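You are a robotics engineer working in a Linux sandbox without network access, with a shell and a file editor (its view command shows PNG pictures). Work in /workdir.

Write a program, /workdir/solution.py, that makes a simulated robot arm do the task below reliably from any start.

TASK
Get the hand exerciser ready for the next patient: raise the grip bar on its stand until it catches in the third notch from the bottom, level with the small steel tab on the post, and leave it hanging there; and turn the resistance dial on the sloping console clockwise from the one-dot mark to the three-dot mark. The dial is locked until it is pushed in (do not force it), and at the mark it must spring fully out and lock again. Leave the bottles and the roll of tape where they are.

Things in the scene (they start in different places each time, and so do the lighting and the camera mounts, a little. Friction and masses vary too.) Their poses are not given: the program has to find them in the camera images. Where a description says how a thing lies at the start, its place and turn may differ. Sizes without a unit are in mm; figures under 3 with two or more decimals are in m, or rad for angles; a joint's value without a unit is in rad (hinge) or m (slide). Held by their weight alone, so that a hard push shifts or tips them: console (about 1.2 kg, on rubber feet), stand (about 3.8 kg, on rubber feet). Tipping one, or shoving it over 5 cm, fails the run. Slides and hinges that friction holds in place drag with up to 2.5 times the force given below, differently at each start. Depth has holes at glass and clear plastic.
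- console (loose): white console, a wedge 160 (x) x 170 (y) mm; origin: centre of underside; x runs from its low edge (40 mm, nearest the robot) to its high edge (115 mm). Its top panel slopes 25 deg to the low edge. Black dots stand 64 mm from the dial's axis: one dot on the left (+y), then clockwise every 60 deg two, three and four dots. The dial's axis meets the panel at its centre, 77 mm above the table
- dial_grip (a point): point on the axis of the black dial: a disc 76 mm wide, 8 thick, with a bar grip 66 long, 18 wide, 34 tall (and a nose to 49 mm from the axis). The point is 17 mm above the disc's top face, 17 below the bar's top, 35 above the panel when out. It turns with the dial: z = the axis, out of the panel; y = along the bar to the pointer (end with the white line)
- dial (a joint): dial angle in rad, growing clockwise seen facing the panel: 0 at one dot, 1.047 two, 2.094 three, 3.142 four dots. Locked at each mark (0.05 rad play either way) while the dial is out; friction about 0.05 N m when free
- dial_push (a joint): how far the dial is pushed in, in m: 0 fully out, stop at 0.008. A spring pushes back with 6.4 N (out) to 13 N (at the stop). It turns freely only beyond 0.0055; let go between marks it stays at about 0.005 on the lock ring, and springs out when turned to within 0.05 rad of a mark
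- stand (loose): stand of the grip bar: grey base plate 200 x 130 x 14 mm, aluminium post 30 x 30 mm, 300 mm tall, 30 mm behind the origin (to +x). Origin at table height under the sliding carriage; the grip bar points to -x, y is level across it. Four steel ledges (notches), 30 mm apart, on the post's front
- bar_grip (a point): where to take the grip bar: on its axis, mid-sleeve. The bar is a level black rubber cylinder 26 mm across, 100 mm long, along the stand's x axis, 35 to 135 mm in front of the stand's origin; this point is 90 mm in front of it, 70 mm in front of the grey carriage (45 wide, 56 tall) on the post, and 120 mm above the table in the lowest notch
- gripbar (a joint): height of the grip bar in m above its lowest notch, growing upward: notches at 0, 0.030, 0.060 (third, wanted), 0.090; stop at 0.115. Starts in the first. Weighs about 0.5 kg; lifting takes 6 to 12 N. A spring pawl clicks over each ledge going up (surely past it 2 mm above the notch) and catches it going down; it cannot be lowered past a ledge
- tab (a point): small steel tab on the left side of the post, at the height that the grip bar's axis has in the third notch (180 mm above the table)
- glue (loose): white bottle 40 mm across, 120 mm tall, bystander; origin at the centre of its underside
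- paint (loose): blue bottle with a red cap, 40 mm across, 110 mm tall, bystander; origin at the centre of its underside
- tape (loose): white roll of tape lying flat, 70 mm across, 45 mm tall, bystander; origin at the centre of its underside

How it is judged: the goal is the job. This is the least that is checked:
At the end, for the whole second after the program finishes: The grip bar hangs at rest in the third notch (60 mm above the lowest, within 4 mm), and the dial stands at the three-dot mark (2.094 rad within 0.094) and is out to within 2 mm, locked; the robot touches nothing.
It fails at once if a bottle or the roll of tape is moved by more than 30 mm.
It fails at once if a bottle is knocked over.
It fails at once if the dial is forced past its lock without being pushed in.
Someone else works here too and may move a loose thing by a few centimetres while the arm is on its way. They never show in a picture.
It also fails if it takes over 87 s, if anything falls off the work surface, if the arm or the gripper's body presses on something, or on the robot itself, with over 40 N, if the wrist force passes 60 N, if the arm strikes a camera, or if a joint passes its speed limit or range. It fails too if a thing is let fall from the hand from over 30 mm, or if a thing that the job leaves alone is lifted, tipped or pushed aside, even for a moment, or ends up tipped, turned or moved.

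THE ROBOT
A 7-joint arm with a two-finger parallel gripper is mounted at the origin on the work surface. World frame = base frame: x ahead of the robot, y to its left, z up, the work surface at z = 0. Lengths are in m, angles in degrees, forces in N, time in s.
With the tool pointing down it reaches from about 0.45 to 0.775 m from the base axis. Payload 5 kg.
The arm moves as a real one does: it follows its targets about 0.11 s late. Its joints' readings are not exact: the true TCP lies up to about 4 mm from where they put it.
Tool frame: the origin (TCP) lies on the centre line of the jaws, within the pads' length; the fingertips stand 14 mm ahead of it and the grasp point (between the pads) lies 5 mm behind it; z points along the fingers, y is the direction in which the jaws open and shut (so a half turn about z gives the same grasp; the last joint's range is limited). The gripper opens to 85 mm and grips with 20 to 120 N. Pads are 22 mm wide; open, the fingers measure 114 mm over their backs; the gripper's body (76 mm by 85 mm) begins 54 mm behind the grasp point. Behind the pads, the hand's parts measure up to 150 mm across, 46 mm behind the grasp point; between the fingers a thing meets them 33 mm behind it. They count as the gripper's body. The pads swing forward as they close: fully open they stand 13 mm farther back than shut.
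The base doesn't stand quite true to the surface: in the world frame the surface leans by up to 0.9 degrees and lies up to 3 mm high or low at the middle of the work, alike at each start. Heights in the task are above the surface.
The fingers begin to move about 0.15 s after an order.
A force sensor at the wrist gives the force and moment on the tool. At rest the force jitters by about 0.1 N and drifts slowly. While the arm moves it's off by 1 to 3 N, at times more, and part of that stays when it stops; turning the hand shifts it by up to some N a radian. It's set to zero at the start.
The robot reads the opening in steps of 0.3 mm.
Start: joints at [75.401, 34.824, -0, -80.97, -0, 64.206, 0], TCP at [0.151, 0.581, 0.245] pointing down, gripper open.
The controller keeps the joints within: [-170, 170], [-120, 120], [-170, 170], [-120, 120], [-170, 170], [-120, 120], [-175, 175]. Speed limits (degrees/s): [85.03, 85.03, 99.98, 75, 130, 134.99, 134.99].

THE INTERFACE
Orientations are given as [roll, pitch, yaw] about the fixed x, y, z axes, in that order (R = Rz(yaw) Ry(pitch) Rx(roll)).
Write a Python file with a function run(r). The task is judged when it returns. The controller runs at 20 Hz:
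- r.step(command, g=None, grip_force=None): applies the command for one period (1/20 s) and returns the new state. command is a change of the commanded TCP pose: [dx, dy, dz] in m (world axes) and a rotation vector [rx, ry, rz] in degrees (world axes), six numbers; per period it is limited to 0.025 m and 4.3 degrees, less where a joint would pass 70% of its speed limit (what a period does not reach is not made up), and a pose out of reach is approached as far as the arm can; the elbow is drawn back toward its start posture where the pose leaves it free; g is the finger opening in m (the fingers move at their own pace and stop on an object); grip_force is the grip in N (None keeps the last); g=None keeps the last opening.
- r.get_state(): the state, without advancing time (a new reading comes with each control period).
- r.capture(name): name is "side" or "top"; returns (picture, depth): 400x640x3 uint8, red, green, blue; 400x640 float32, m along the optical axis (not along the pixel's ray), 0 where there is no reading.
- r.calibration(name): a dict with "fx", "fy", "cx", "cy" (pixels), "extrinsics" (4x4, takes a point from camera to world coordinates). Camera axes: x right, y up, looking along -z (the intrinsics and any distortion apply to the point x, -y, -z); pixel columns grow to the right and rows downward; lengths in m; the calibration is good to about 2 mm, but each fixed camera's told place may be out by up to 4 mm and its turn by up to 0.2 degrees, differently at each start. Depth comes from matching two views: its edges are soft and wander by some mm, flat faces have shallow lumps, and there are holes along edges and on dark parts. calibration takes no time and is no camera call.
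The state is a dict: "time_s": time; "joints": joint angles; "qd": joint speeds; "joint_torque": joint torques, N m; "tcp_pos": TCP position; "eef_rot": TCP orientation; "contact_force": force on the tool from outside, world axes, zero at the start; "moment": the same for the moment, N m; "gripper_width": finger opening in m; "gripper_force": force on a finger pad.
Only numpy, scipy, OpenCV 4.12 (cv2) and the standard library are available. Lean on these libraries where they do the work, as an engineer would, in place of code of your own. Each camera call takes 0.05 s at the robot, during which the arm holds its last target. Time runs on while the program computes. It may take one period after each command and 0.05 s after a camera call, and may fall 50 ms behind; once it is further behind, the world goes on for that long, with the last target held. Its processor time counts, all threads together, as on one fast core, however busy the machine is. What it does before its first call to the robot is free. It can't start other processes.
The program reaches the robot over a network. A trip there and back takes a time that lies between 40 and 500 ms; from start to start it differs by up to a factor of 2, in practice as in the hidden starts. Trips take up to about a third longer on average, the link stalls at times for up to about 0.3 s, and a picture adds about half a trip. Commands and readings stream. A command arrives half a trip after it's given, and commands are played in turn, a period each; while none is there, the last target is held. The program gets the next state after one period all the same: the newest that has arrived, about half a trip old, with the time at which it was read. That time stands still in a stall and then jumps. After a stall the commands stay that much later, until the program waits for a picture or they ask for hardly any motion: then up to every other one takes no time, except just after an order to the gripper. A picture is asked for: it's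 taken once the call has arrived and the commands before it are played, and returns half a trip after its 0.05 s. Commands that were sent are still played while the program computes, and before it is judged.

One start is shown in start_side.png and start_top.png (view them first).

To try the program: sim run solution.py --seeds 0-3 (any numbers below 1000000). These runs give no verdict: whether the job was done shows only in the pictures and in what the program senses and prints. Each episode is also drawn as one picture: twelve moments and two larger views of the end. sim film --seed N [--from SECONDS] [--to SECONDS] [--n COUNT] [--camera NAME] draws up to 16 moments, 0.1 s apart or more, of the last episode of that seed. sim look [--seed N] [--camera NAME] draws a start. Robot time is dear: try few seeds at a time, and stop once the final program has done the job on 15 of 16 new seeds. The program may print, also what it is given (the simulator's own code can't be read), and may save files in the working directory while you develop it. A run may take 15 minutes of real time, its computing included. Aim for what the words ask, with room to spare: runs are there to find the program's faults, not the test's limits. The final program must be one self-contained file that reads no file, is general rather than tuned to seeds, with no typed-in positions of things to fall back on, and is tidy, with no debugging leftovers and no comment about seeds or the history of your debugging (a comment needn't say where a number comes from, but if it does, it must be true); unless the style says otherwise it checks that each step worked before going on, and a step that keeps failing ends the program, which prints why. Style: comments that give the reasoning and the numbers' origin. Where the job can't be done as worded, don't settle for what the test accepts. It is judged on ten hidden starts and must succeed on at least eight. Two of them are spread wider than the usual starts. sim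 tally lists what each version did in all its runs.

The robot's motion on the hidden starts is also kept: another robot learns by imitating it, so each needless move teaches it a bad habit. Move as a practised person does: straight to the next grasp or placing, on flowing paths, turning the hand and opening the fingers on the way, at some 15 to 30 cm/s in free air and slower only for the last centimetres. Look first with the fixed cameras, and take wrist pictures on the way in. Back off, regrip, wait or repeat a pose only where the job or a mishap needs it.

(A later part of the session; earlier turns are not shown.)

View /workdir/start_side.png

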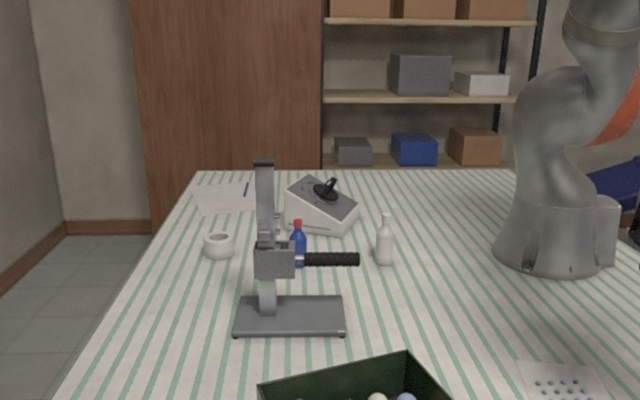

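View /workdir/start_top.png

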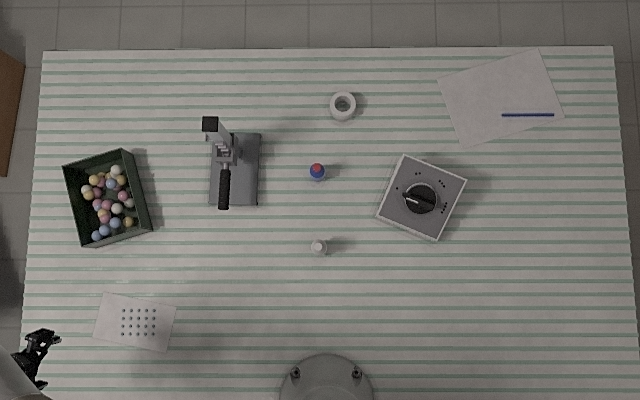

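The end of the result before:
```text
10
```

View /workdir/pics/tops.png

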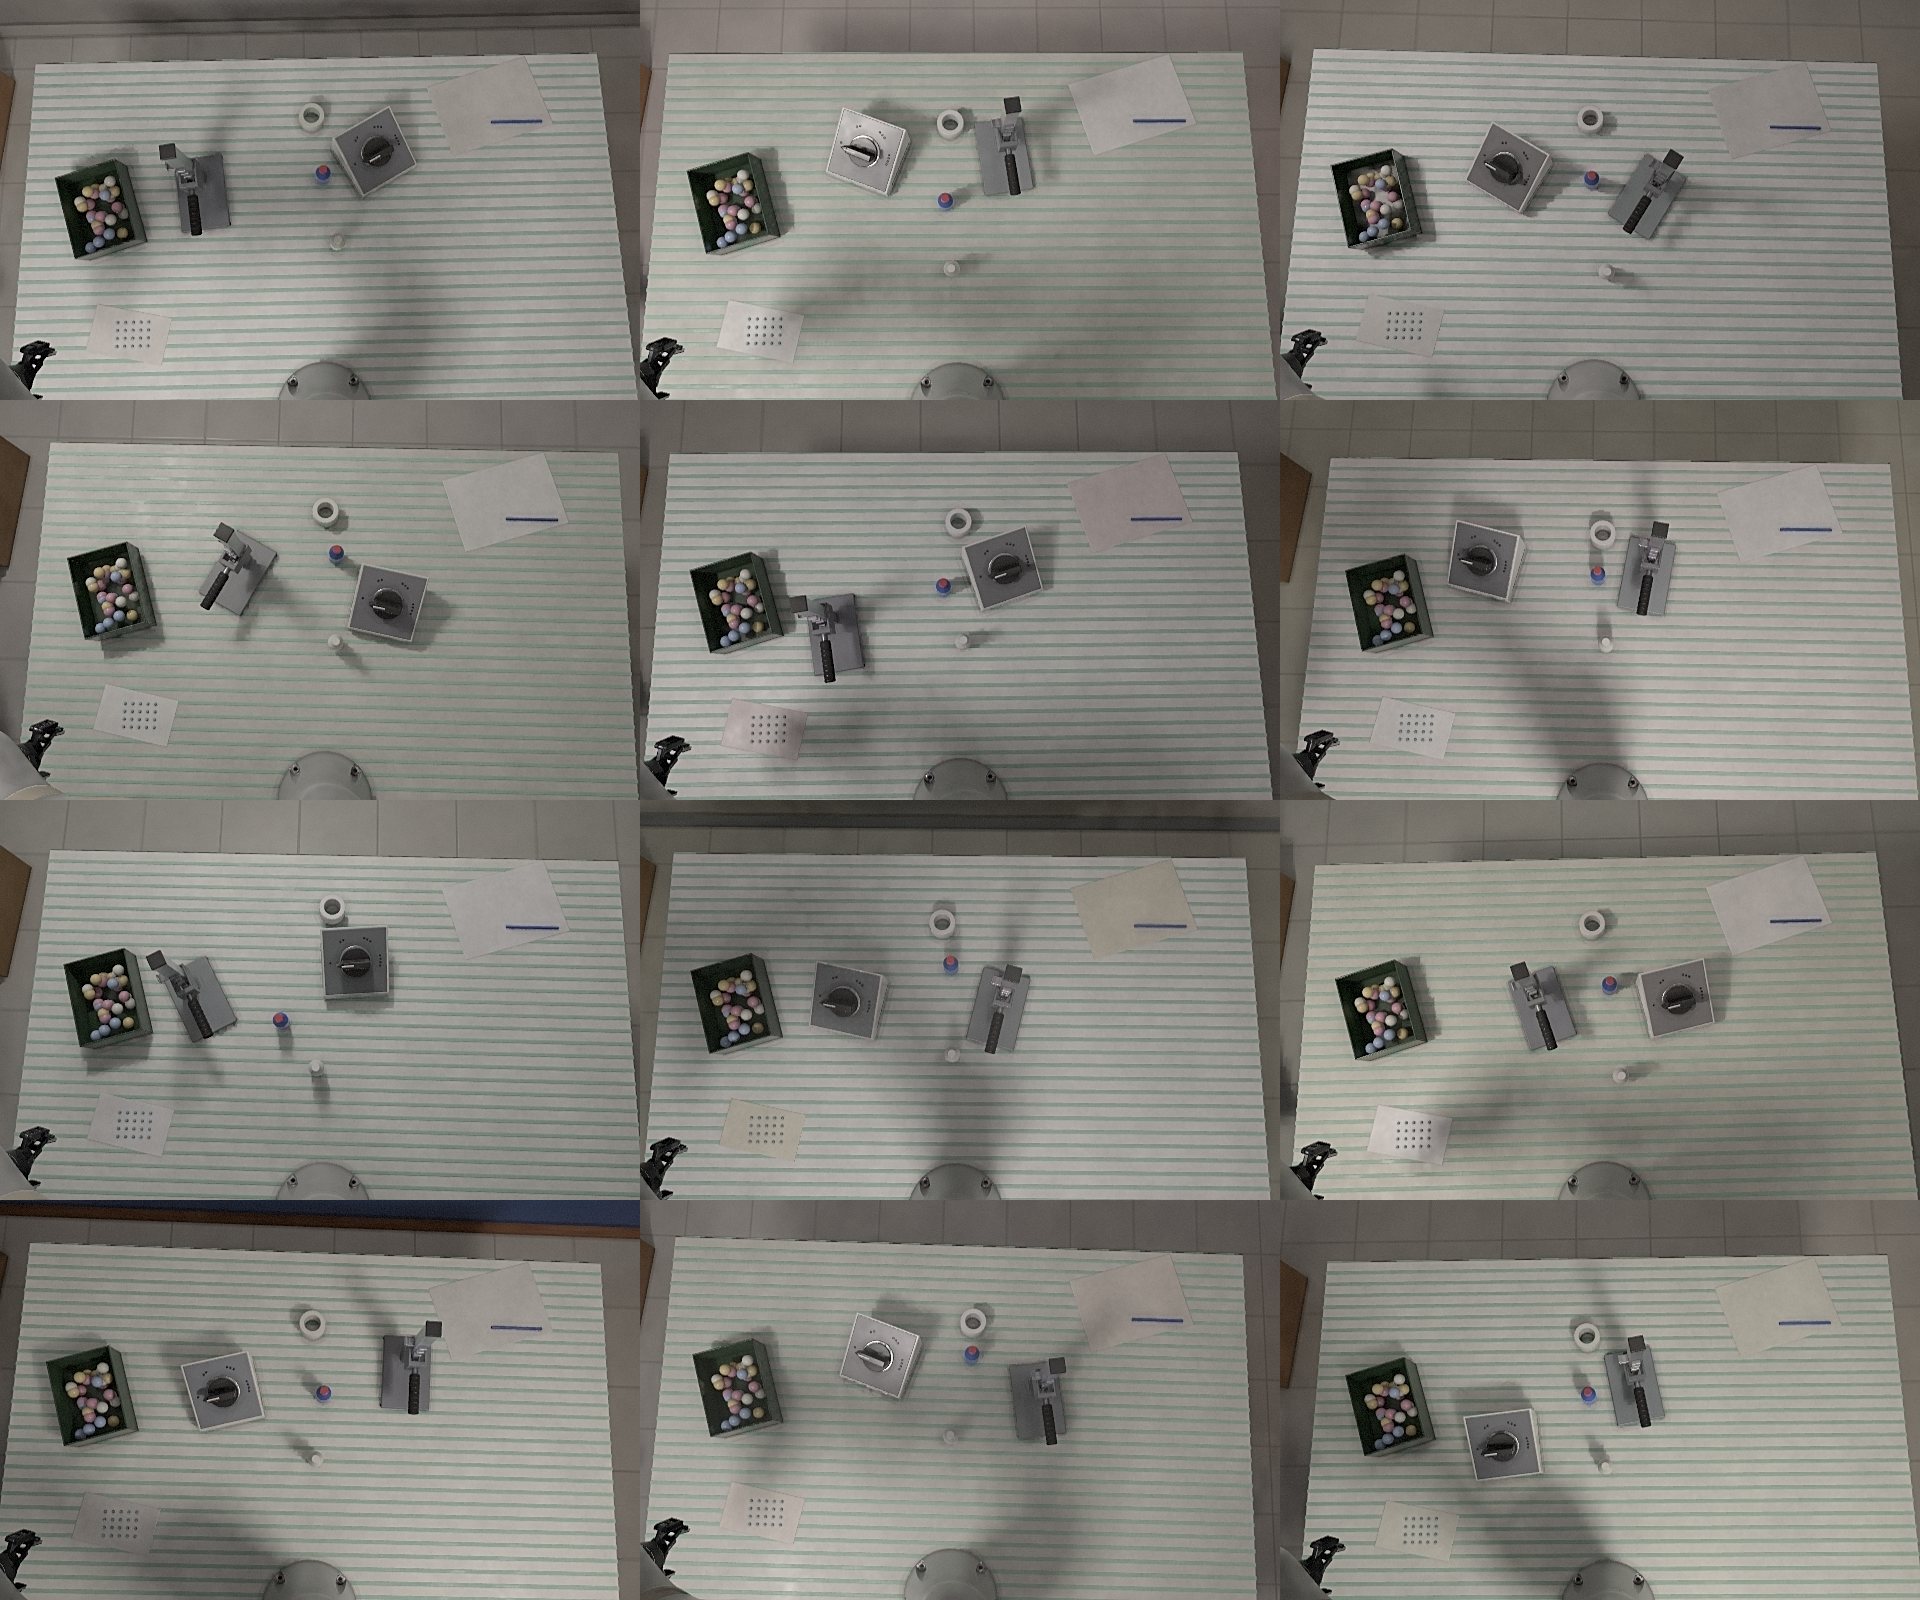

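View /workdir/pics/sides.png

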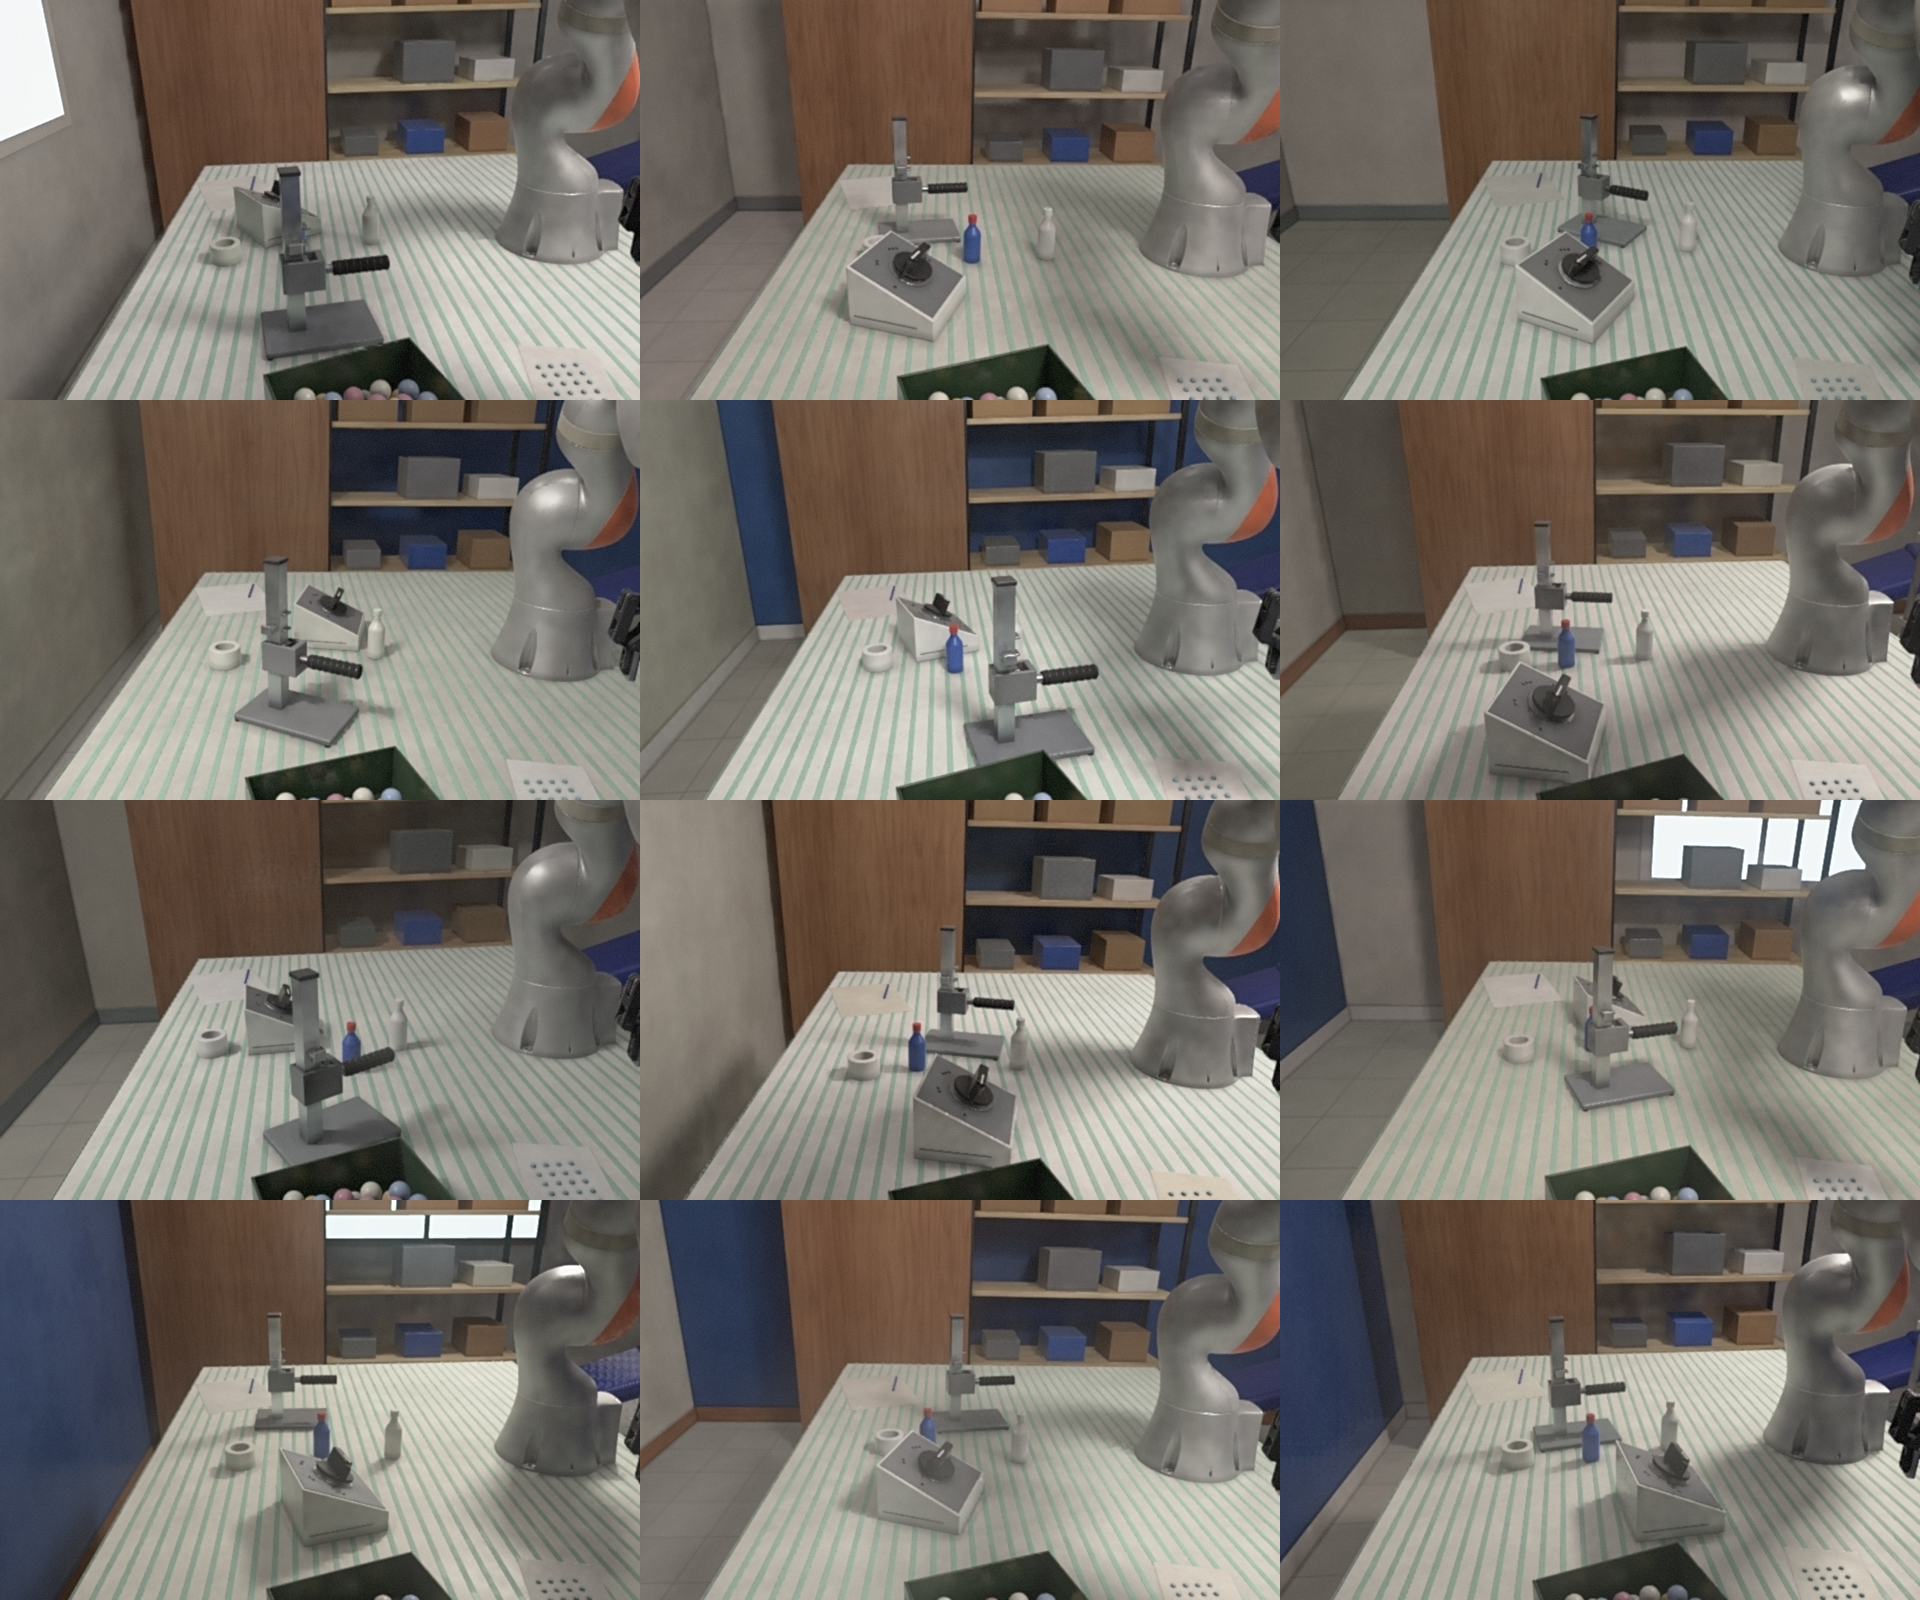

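```bash
cd /workdir; cat > util.py <<'E'
import pickle,cv2,numpy as np
def load(i): return pickle.load(open(f'data/s{i}.pkl','rb'))
def cloud(depth,c):
    v,u=np.mgrid[:400,:640]
    p=np.stack([(u-c['cx'])/c['fx']*depth,-(v-c['cy'])/c['fy']*depth,-depth],-1)
    E=c['extrinsics']; return p@E[:3,:3].T+E[:3,3]
E
cat > v2.py <<'E'
from util import *
rows=[]
for i in (0,1,3):
    d=load(i); im,dep=d['top'][0]; P=cloud(dep,d['top_cal'])
    z=P[...,2]; h=cv2.applyColorMap(np.clip((z+.02)/.25*255,0,255).astype('u1'),cv2.COLORMAP_TURBO); h[dep==0]=0
    c=lambda a:cv2.resize(a[80:270,140:450],None,fx=3,fy=3,interpolation=cv2.INTER_NEAREST)
    rows.append(np.hstack([c(im[...,::-1]),c(h)]))
cv2.imwrite('pics/a.png',np.vstack(rows))
rows=[]
for i in (0,1,3):
    d=load(i); im,dep=d['side'][0]; P=cloud(dep,d['side_cal'])
    z=P[...,2]; h=cv2.applyColorMap(np.clip((P[...,1]+.5)/1*255,0,255).astype('u1'),cv2.COLORMAP_TURBO); h[dep==0]=0
    c=lambda a:cv2.resize(a[110:360,170:450],None,fx=3,fy=3,interpolation=cv2.INTER_NEAREST)
    rows.append(np.hstack([c(im[...,::-1]),c(h)]))
cv2.imwrite('pics/b.png',np.vstack(rows))
for i in range(12):
  d=load(i)
  for n in ('top','side'):
    im,dep=d[n][0]; P=cloud(dep,d[n+'_cal']); 
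    m=(dep>0)&(abs(P[...,2])<.02)&(P[...,0]>.25)&(P[...,0]<.85)&(abs(P[...,1])<.5)
    Q=P[m]; A=np.c_[Q[:,0]-.55,Q[:,1],np.ones(len(Q))]; k=np.ones(len(Q),bool)
    for _ in range(4):
        c=np.linalg.lstsq(A[k],Q[k,2],rcond=None)[0]; e=Q[:,2]-A@c; k=abs(e)<2.5*e[k].std()
    dd=(dep-d[n][1][1])[m&(d[n][1][1]>0)]
    print(i,n,np.degrees(c[:2]).round(2),round(c[2]*1e3,1),round(e[k].std()*1e3,2),'temporal',round(dd.std()*1e3/1.414,2),end=' | ')
  print()
E
python3 v2.py
```

View /workdir/pics/a.png

View /workdir/pics/b.png

```text
0 top [-0.5   0.06] -2.2 2.93 temporal 2.98 | 0 side [-0.5  -0.15] 3.4 1.65 temporal 2.8 | 
1 top [-0.4  -0.03] 4.8 2.77 temporal 2.83 | 1 side [-0.65  0.03] -0.8 1.5 temporal 2.89 | 
2 top [-0.31 -0.13] 4.6 2.93 temporal 2.94 | 2 side [-0.23 -0.02] 1.1 1.53 temporal 2.99 | 
3 top [-0.37 -0.19] 4.0 2.93 temporal 2.93 | 3 side [-0.41 -0.37] 6.4 1.56 temporal 2.82 | 
4 top [-0.47 -0.05] -1.5 2.95 temporal 2.91 | 4 side [-0.43 -0.06] 1.0 1.54 temporal 2.85 | 
5 top [-0.41  0.01] -2.2 2.92 temporal 2.97 | 5 side [-0.58  0.01] -1.5 1.59 temporal 3.06 | 
6 top [-0.27 -0.11] -0.3 2.84 temporal 2.91 | 6 side [-0.5  -0.08] 3.1 1.52 temporal 2.84 | 
7 top [-0.37 -0.16] -1.1 2.88 temporal 2.89 | 7 side [-0.26 -0.12] 3.5 1.59 temporal 2.92 | 
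8 top [-0.37 -0.12] -2.9 2.93 temporal 2.95 | 8 side [-0.56  0.12] -5.6 1.55 temporal 2.96 | 
9 top [-0.41 -0.17] 1.9 2.87 temporal 2.92 | 9 side [-0.49 -0.18] 4.7 1.57 temporal 3.01 | 
10 top [-0.43  0.04] 0.9 2.94 temporal 3.01 | 10 side [-0.58  0.  ] 0.7 1.56 temporal 3.09 | 
11 top [-0.54 -0.12] 3.7 2.94 temporal 2.96 | 11 side [-0.42 -0.05] 1.9 1.52 temporal 2.88 |
```

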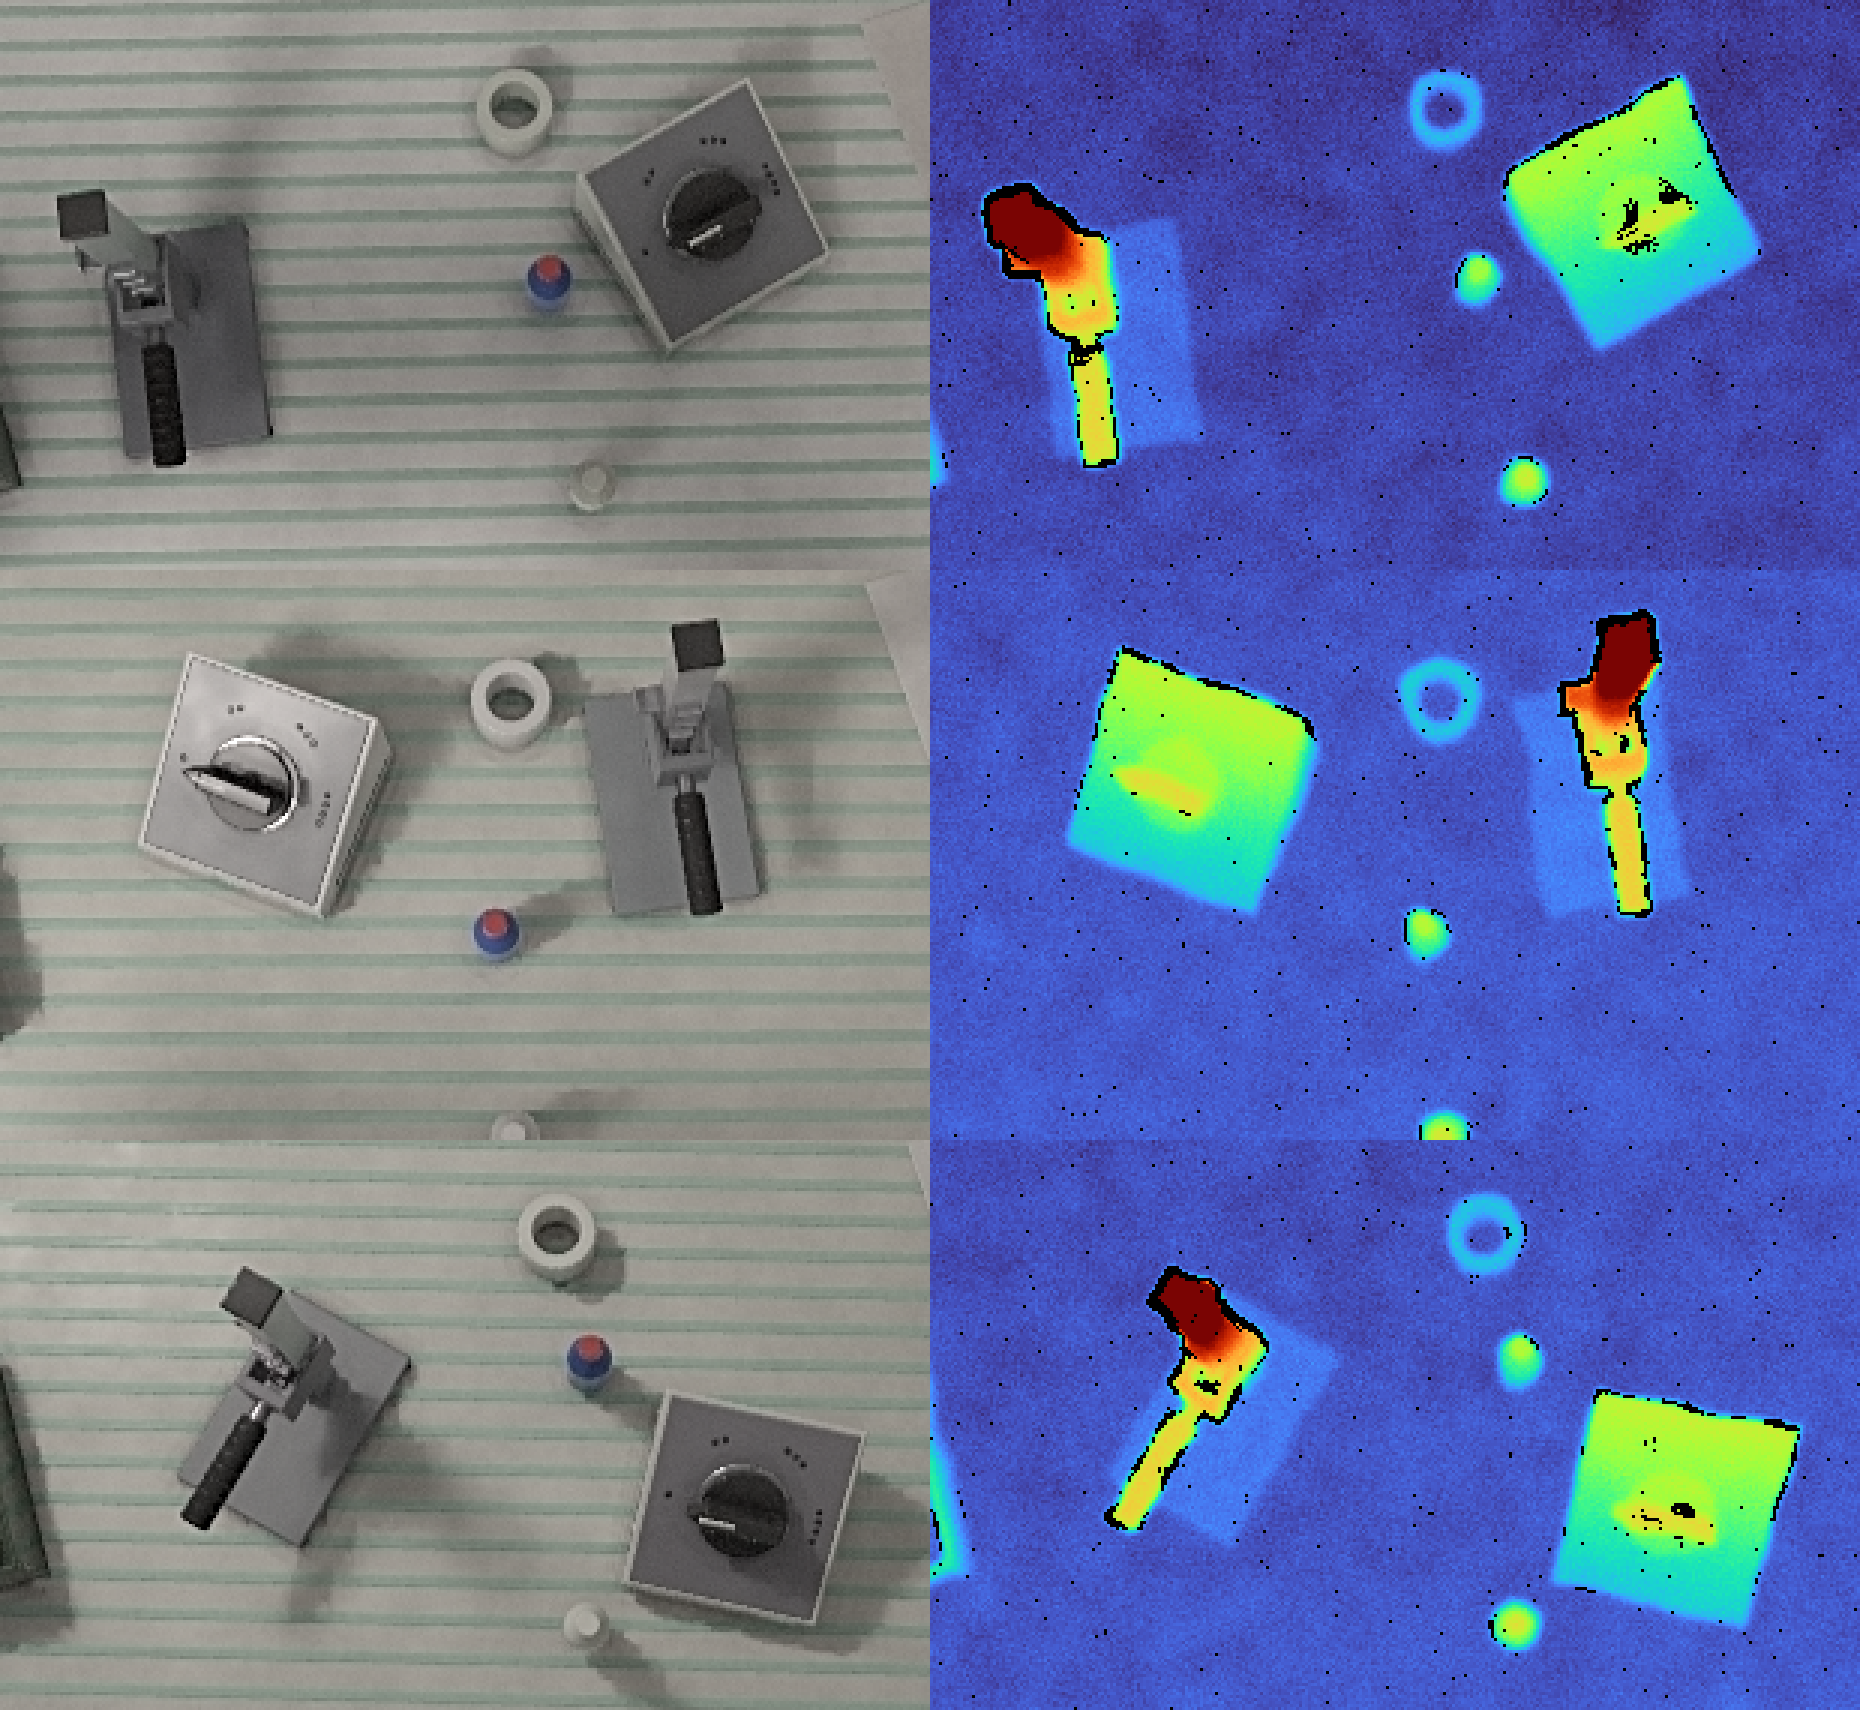

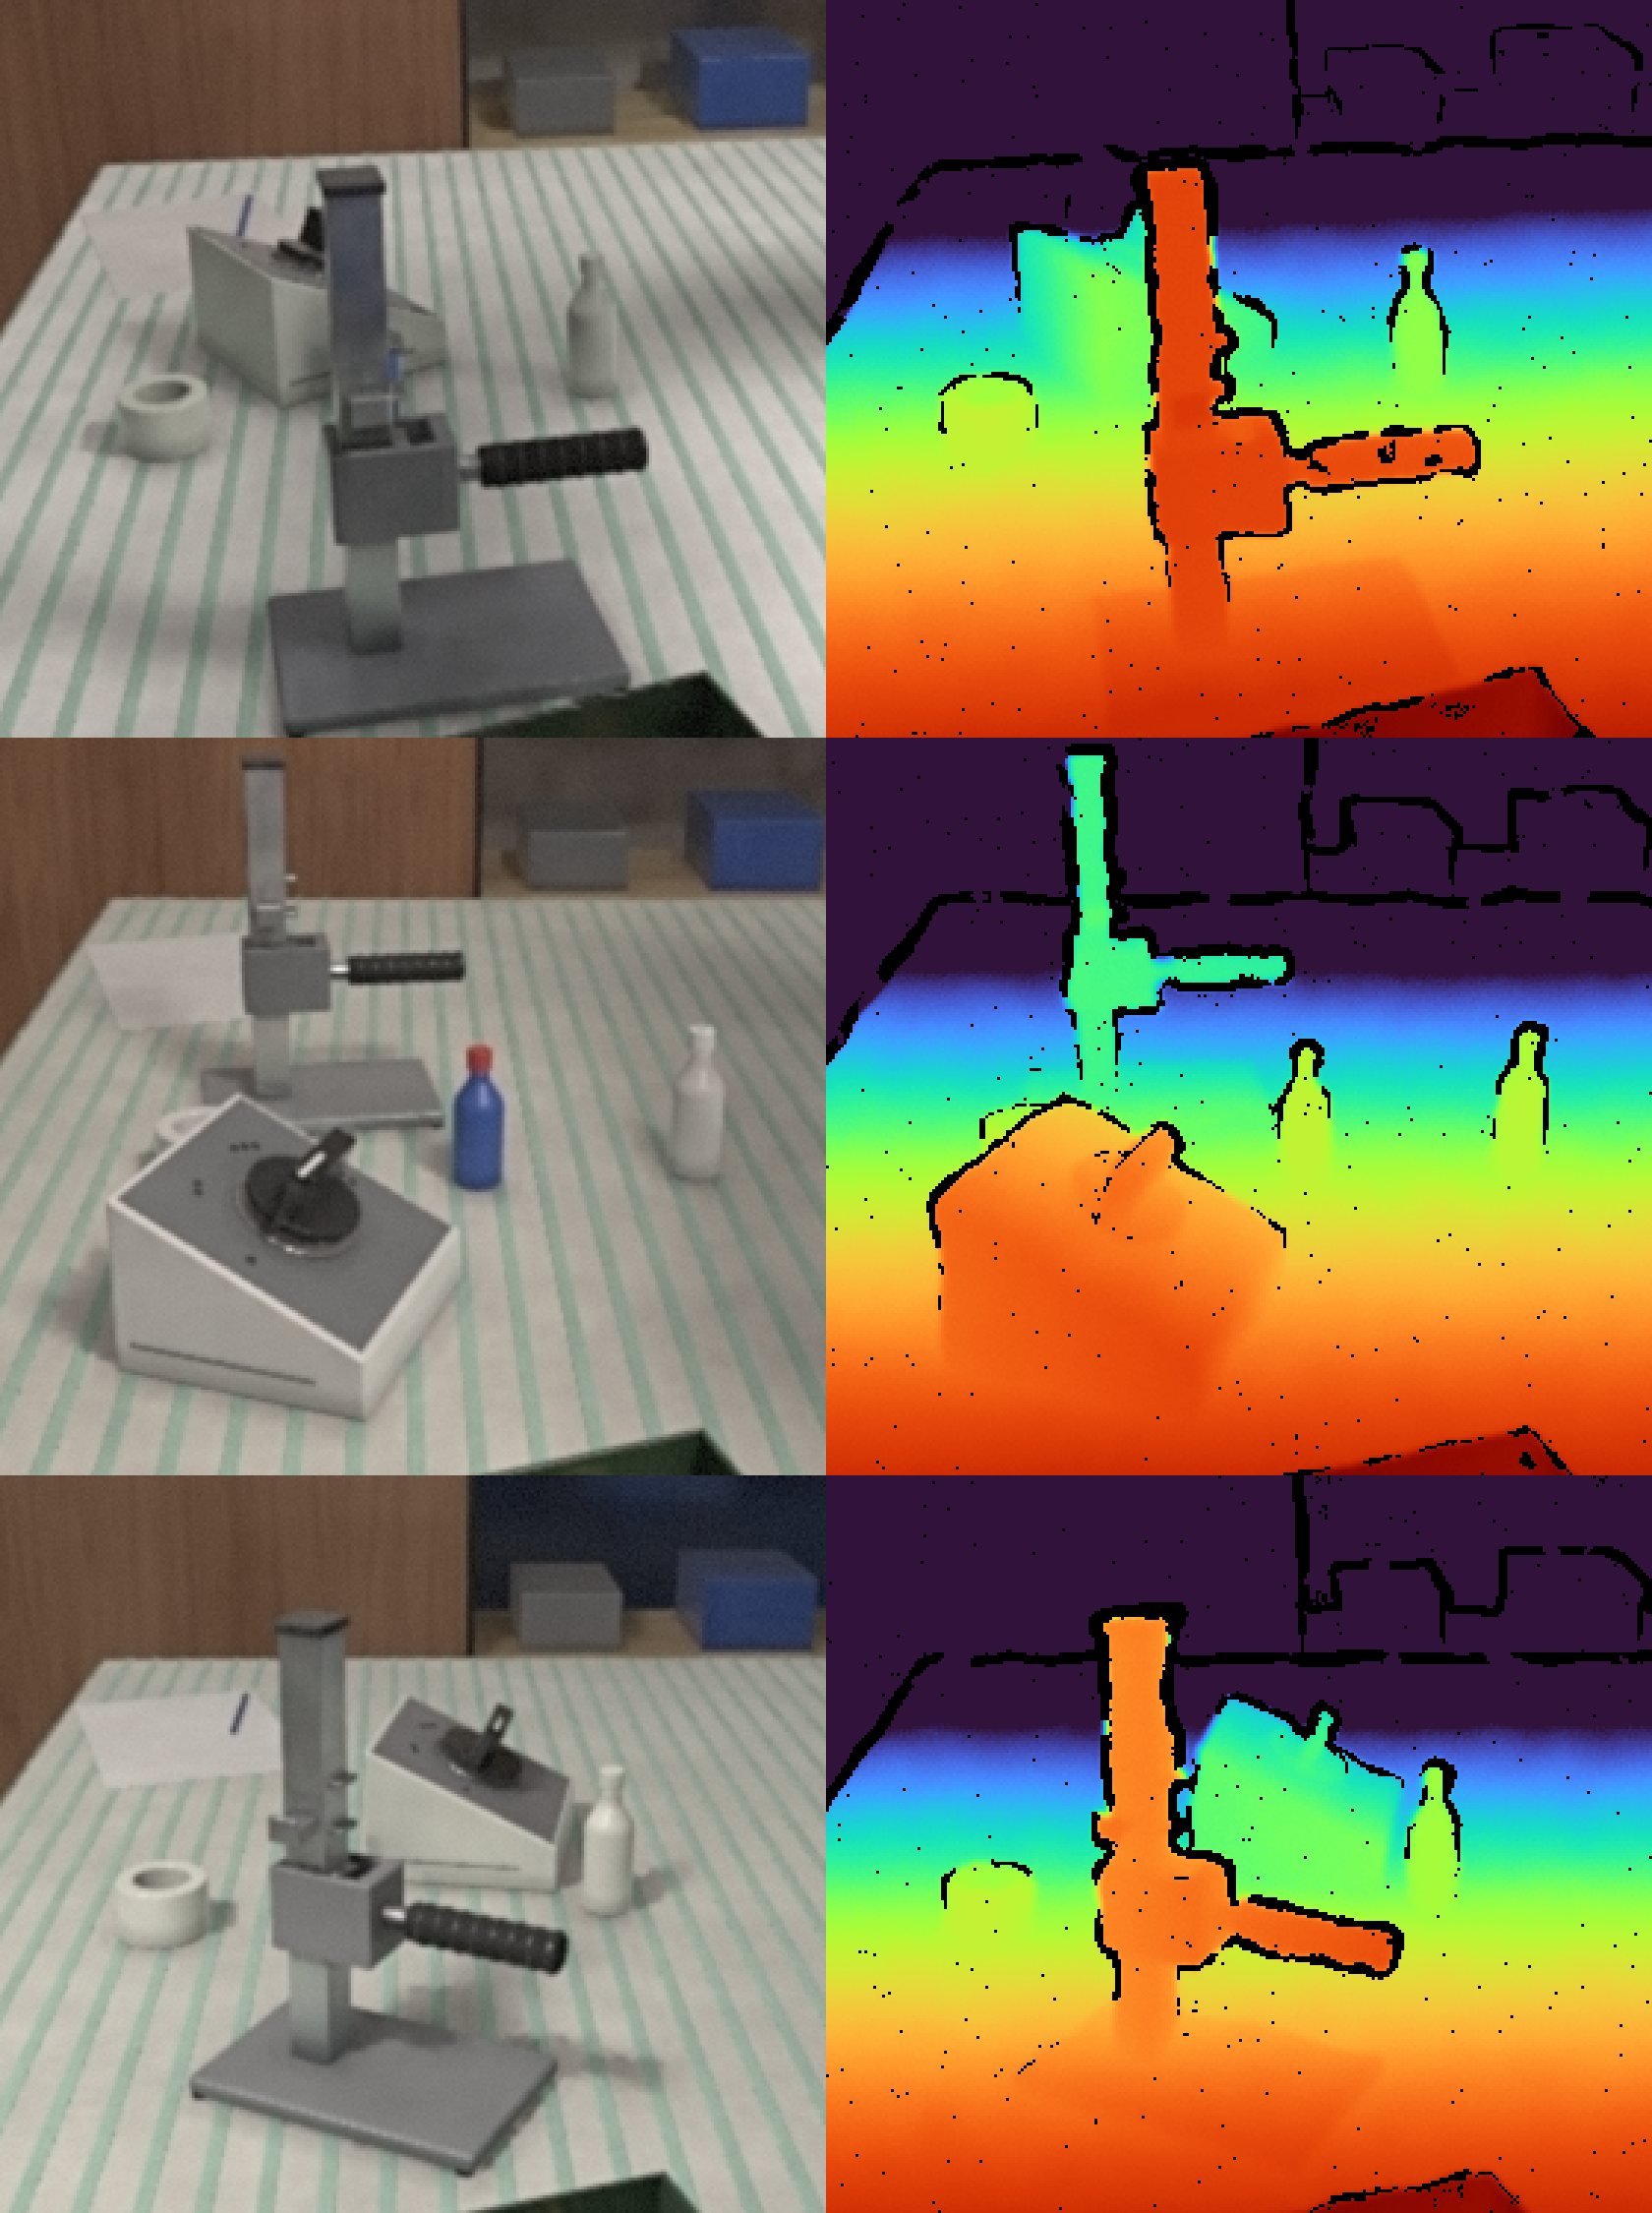

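```bash
cd /workdir; cat > p1.py <<'E'
from util import *
from scipy.optimize import least_squares
from scipy.spatial.transform import Rotation as Rot
from scipy import ndimage
S,C=np.sin(np.radians(25)),np.cos(np.radians(25))
def box(p,lo,hi):
    lo,hi=np.array(lo),np.array(hi)
    q=abs(p-(lo+hi)/2)-(hi-lo)/2
    return np.linalg.norm(np.maximum(q,0),axis=-1)+np.minimum(q.max(-1),0)
def ext(a,b): return np.hypot(np.maximum(a,0),np.maximum(b,0))+np.minimum(np.maximum(a,b),0)
def stand(p):
    bar=ext(np.hypot(p[:,1],p[:,2]-.12)-.013,abs(p[:,0]+.085)-.05)
    return np.min([bar,box(p,[.015,-.015,0],[.045,.015,.3]),box(p,[-.02,-.0225,.092],[.052,.0225,.148])],0)
def console(p):
    u=p[:,0]*C+(p[:,2]-.0775)*S; w=-p[:,0]*S+(p[:,2]-.0775)*C
    body=np.maximum(box(p,[-.08,-.085,-.1],[.08,.085,.2]),w)
    disc=ext(np.hypot(u,p[:,1])-.038,abs(w-.009)-.009)
    g=box(np.c_[u,p[:,1],w],[-.009,-.033,0],[.009,.033,.052])
    return np.min([body,disc,g],0)
def loc(P,x):
    c,s=np.cos(x[2]),np.sin(x[2]); d=P-[x[0],x[1],0]
    return np.c_[c*d[:,0]+s*d[:,1],-s*d[:,0]+c*d[:,1],d[:,2]]
def level(P,ok):
    m=ok&(abs(P[...,2])<.02)&(P[...,0]>.25)&(P[...,0]<.85)&(abs(P[...,1])<.5)
    Q=P[m]; A=np.c_[Q[:,0]-.55,Q[:,1],np.ones(len(Q))]; k=np.ones(len(Q),bool)
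    for _ in range(4):
        c=np.linalg.lstsq(A[k],Q[k,2],rcond=None)[0]; e=Q[:,2]-A@c; k=abs(e)<2.5*e[k].std()
    R=Rot.from_rotvec([c[1],-c[0],0]).as_matrix()
    return (P-[.55,0,c[2]])@R+[.55,0,0]
def fit(f,P,x):
    for w in (.03,.012):
        Q=P[abs(f(loc(P,x)))<w]
        x=least_squares(lambda x:f(loc(Q,x)),x,loss='cauchy',f_scale=.003,x_scale=[1,1,10]).x
    return x
acc={'s':[], 'c':[]}
for i in range(12):
    d=load(i); Ps={}
    for n in ('top','side'):
        im,dep=d[n][0]; Ps[n]=(level(cloud(dep,d[n+'_cal']),dep>0),dep>0)
    P,ok=Ps['top']; ws=ok&(P[...,0]>.3)&(P[...,0]<.9)&(abs(P[...,1])<.5)
    post=np.median(P[ws&(P[...,2]>.28)&(P[...,2]<.32)],0)
    T=P[ws&(P[...,2]>.025)]
    xs=max(([post[0]-.03*np.cos(a),post[1]-.03*np.sin(a),a] for a in np.radians(np.arange(-90,90,5))),key=lambda x:(abs(stand(loc(T,x)))<.006).sum())
    m=ndimage.binary_opening(ndimage.binary_closing(ws&(P[...,2]>.035)&(P[...,2]<.14)),iterations=10)
    l,n=ndimage.label(m); k=np.bincount(l.ravel())[1:].argmax()+1; c=P[(l==k)&ok].mean(0)
    xc=max(([c[0],c[1],a] for a in np.radians(np.arange(-90,90,5))),key=lambda x:(abs(console(loc(T,x)))<.006).sum())
    out=[]
    for f,x,key in((stand,xs,'s'),(console,xc,'c')):
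        r=[]
        for n in('top','side'):
            P,ok=Ps[n]; x=fit(f,P[ok&(P[...,2]>.025)&(np.hypot(P[...,0]-x[0],P[...,1]-x[1])<.2)],x); r.append(x)
            L=loc(P[ok],x); acc[key].append(L[(abs(L[:,:2])<.17).all(1)&(L[:,2]>.008)])
        out.append(f"{key} {r[0][0]:.3f} {r[0][1]:.3f} {np.degrees(r[0][2]):6.1f} d {((r[1]-r[0])*[1e3,1e3,57.3]).round(1)}")
    x=r[0]; w=x[:2]-(.035+.2855)*S*np.array([np.cos(x[2]),np.sin(x[2])])
    print(i,*out,'wrist r %.3f'%np.linalg.norm(w),sep='\t')
rows=[]
for key in 'sc':
  for j in (0,1):
    L=np.vstack(acc[key][j::2]); ims=[]
    for a,b,m in((0,2,abs(L[:,1])<.03),(0,1,L[:,2]>0),(1,2,(L[:,0]>-.03)&(L[:,0]<.06))):
        H=np.histogram2d(L[m,b],L[m,a],bins=340,range=[[-.17,.17] if b==1 else [-.01,.33],[-.17,.17]])[0][::-1]
        im=cv2.cvtColor((255-np.clip(np.sqrt(H)*70,0,255)).astype('u1'),cv2.COLOR_GRAY2BGR)
        im=cv2.resize(im,None,fx=1.5,fy=1.5)
        for t in range(20,340,50): im[:,int(t*1.5),0]=0; im[int((t+(0 if b==1 else 10))*1.5),:,0]=0
        ims.append(im)
    rows.append(np.hstack(ims))
cv2.imwrite('pics/a.png',np.vstack(rows))
E
python3 p1.py
```

View /workdir/pics/a.png

```text
0	s 0.571 0.324    7.3 d [ 3.9 -5.2  0.6]	c 0.648 -0.145   30.8 d [ 4.4 -0.4 -1.8]	wrist r 0.573
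1	s 0.666 -0.123    8.6 d [-6.8 -1.4 -0.1]	c 0.652 0.234  -20.4 d [-4.8 -1.2 -0. ]	wrist r 0.596
2	s 0.563 -0.141  -31.0 d [-4.   1.5  0.8]	c 0.606 0.235  -30.6 d [-0.2  3.1  0.7]	wrist r 0.576
3	s 0.596 0.241  -29.8 d [-2.9  3.9  1.8]	c 0.502 -0.151  -11.0 d [ 0.9  7.3 -0.6]	wrist r 0.389
4	s 0.452 0.328    8.9 d [-1.7 -0.3  0.5]	c 0.597 -0.119   18.9 d [1.  3.4 0.2]	wrist r 0.497
5	s 0.624 -0.111  -10.8 d [-0.7 -7.4  1.6]	c 0.633 0.325  -15.5 d [-3.3 -6.2  2. ]	wrist r 0.619
6	s 0.542 0.347   28.1 d [-1.5  3.2  1. ]	c 0.626 -0.070    4.9 d [-1.7  5.9  0.6]	wrist r 0.498
7	s 0.530 -0.109  -11.8 d [ 0.5  2.8 -1.6]	c 0.525 0.285  -11.9 d [-1.3  3.2 -0.4]	wrist r 0.502
8	s 0.538 0.160   20.1 d [-3.9 -2.3 -1.3]	c 0.531 -0.201   12.7 d [1.1 3.4 1. ]	wrist r 0.461
9	s 0.623 -0.250   -2.7 d [1.7 1.1 0.7]	c 0.537 0.229   14.6 d [-0.8 -1.2  0.6]	wrist r 0.450
10	s 0.530 -0.216    6.8 d [-5.1  5.4  1.8]	c 0.613 0.208  -19.8 d [-4.2  3.2  0.5]	wrist r 0.548
11	s 0.584 -0.074   11.3 d [ 4.8 -4.7  1.1]	c 0.409 0.263    5.5 d [ 8.5 -3.3  1. ]	wrist r 0.371
```

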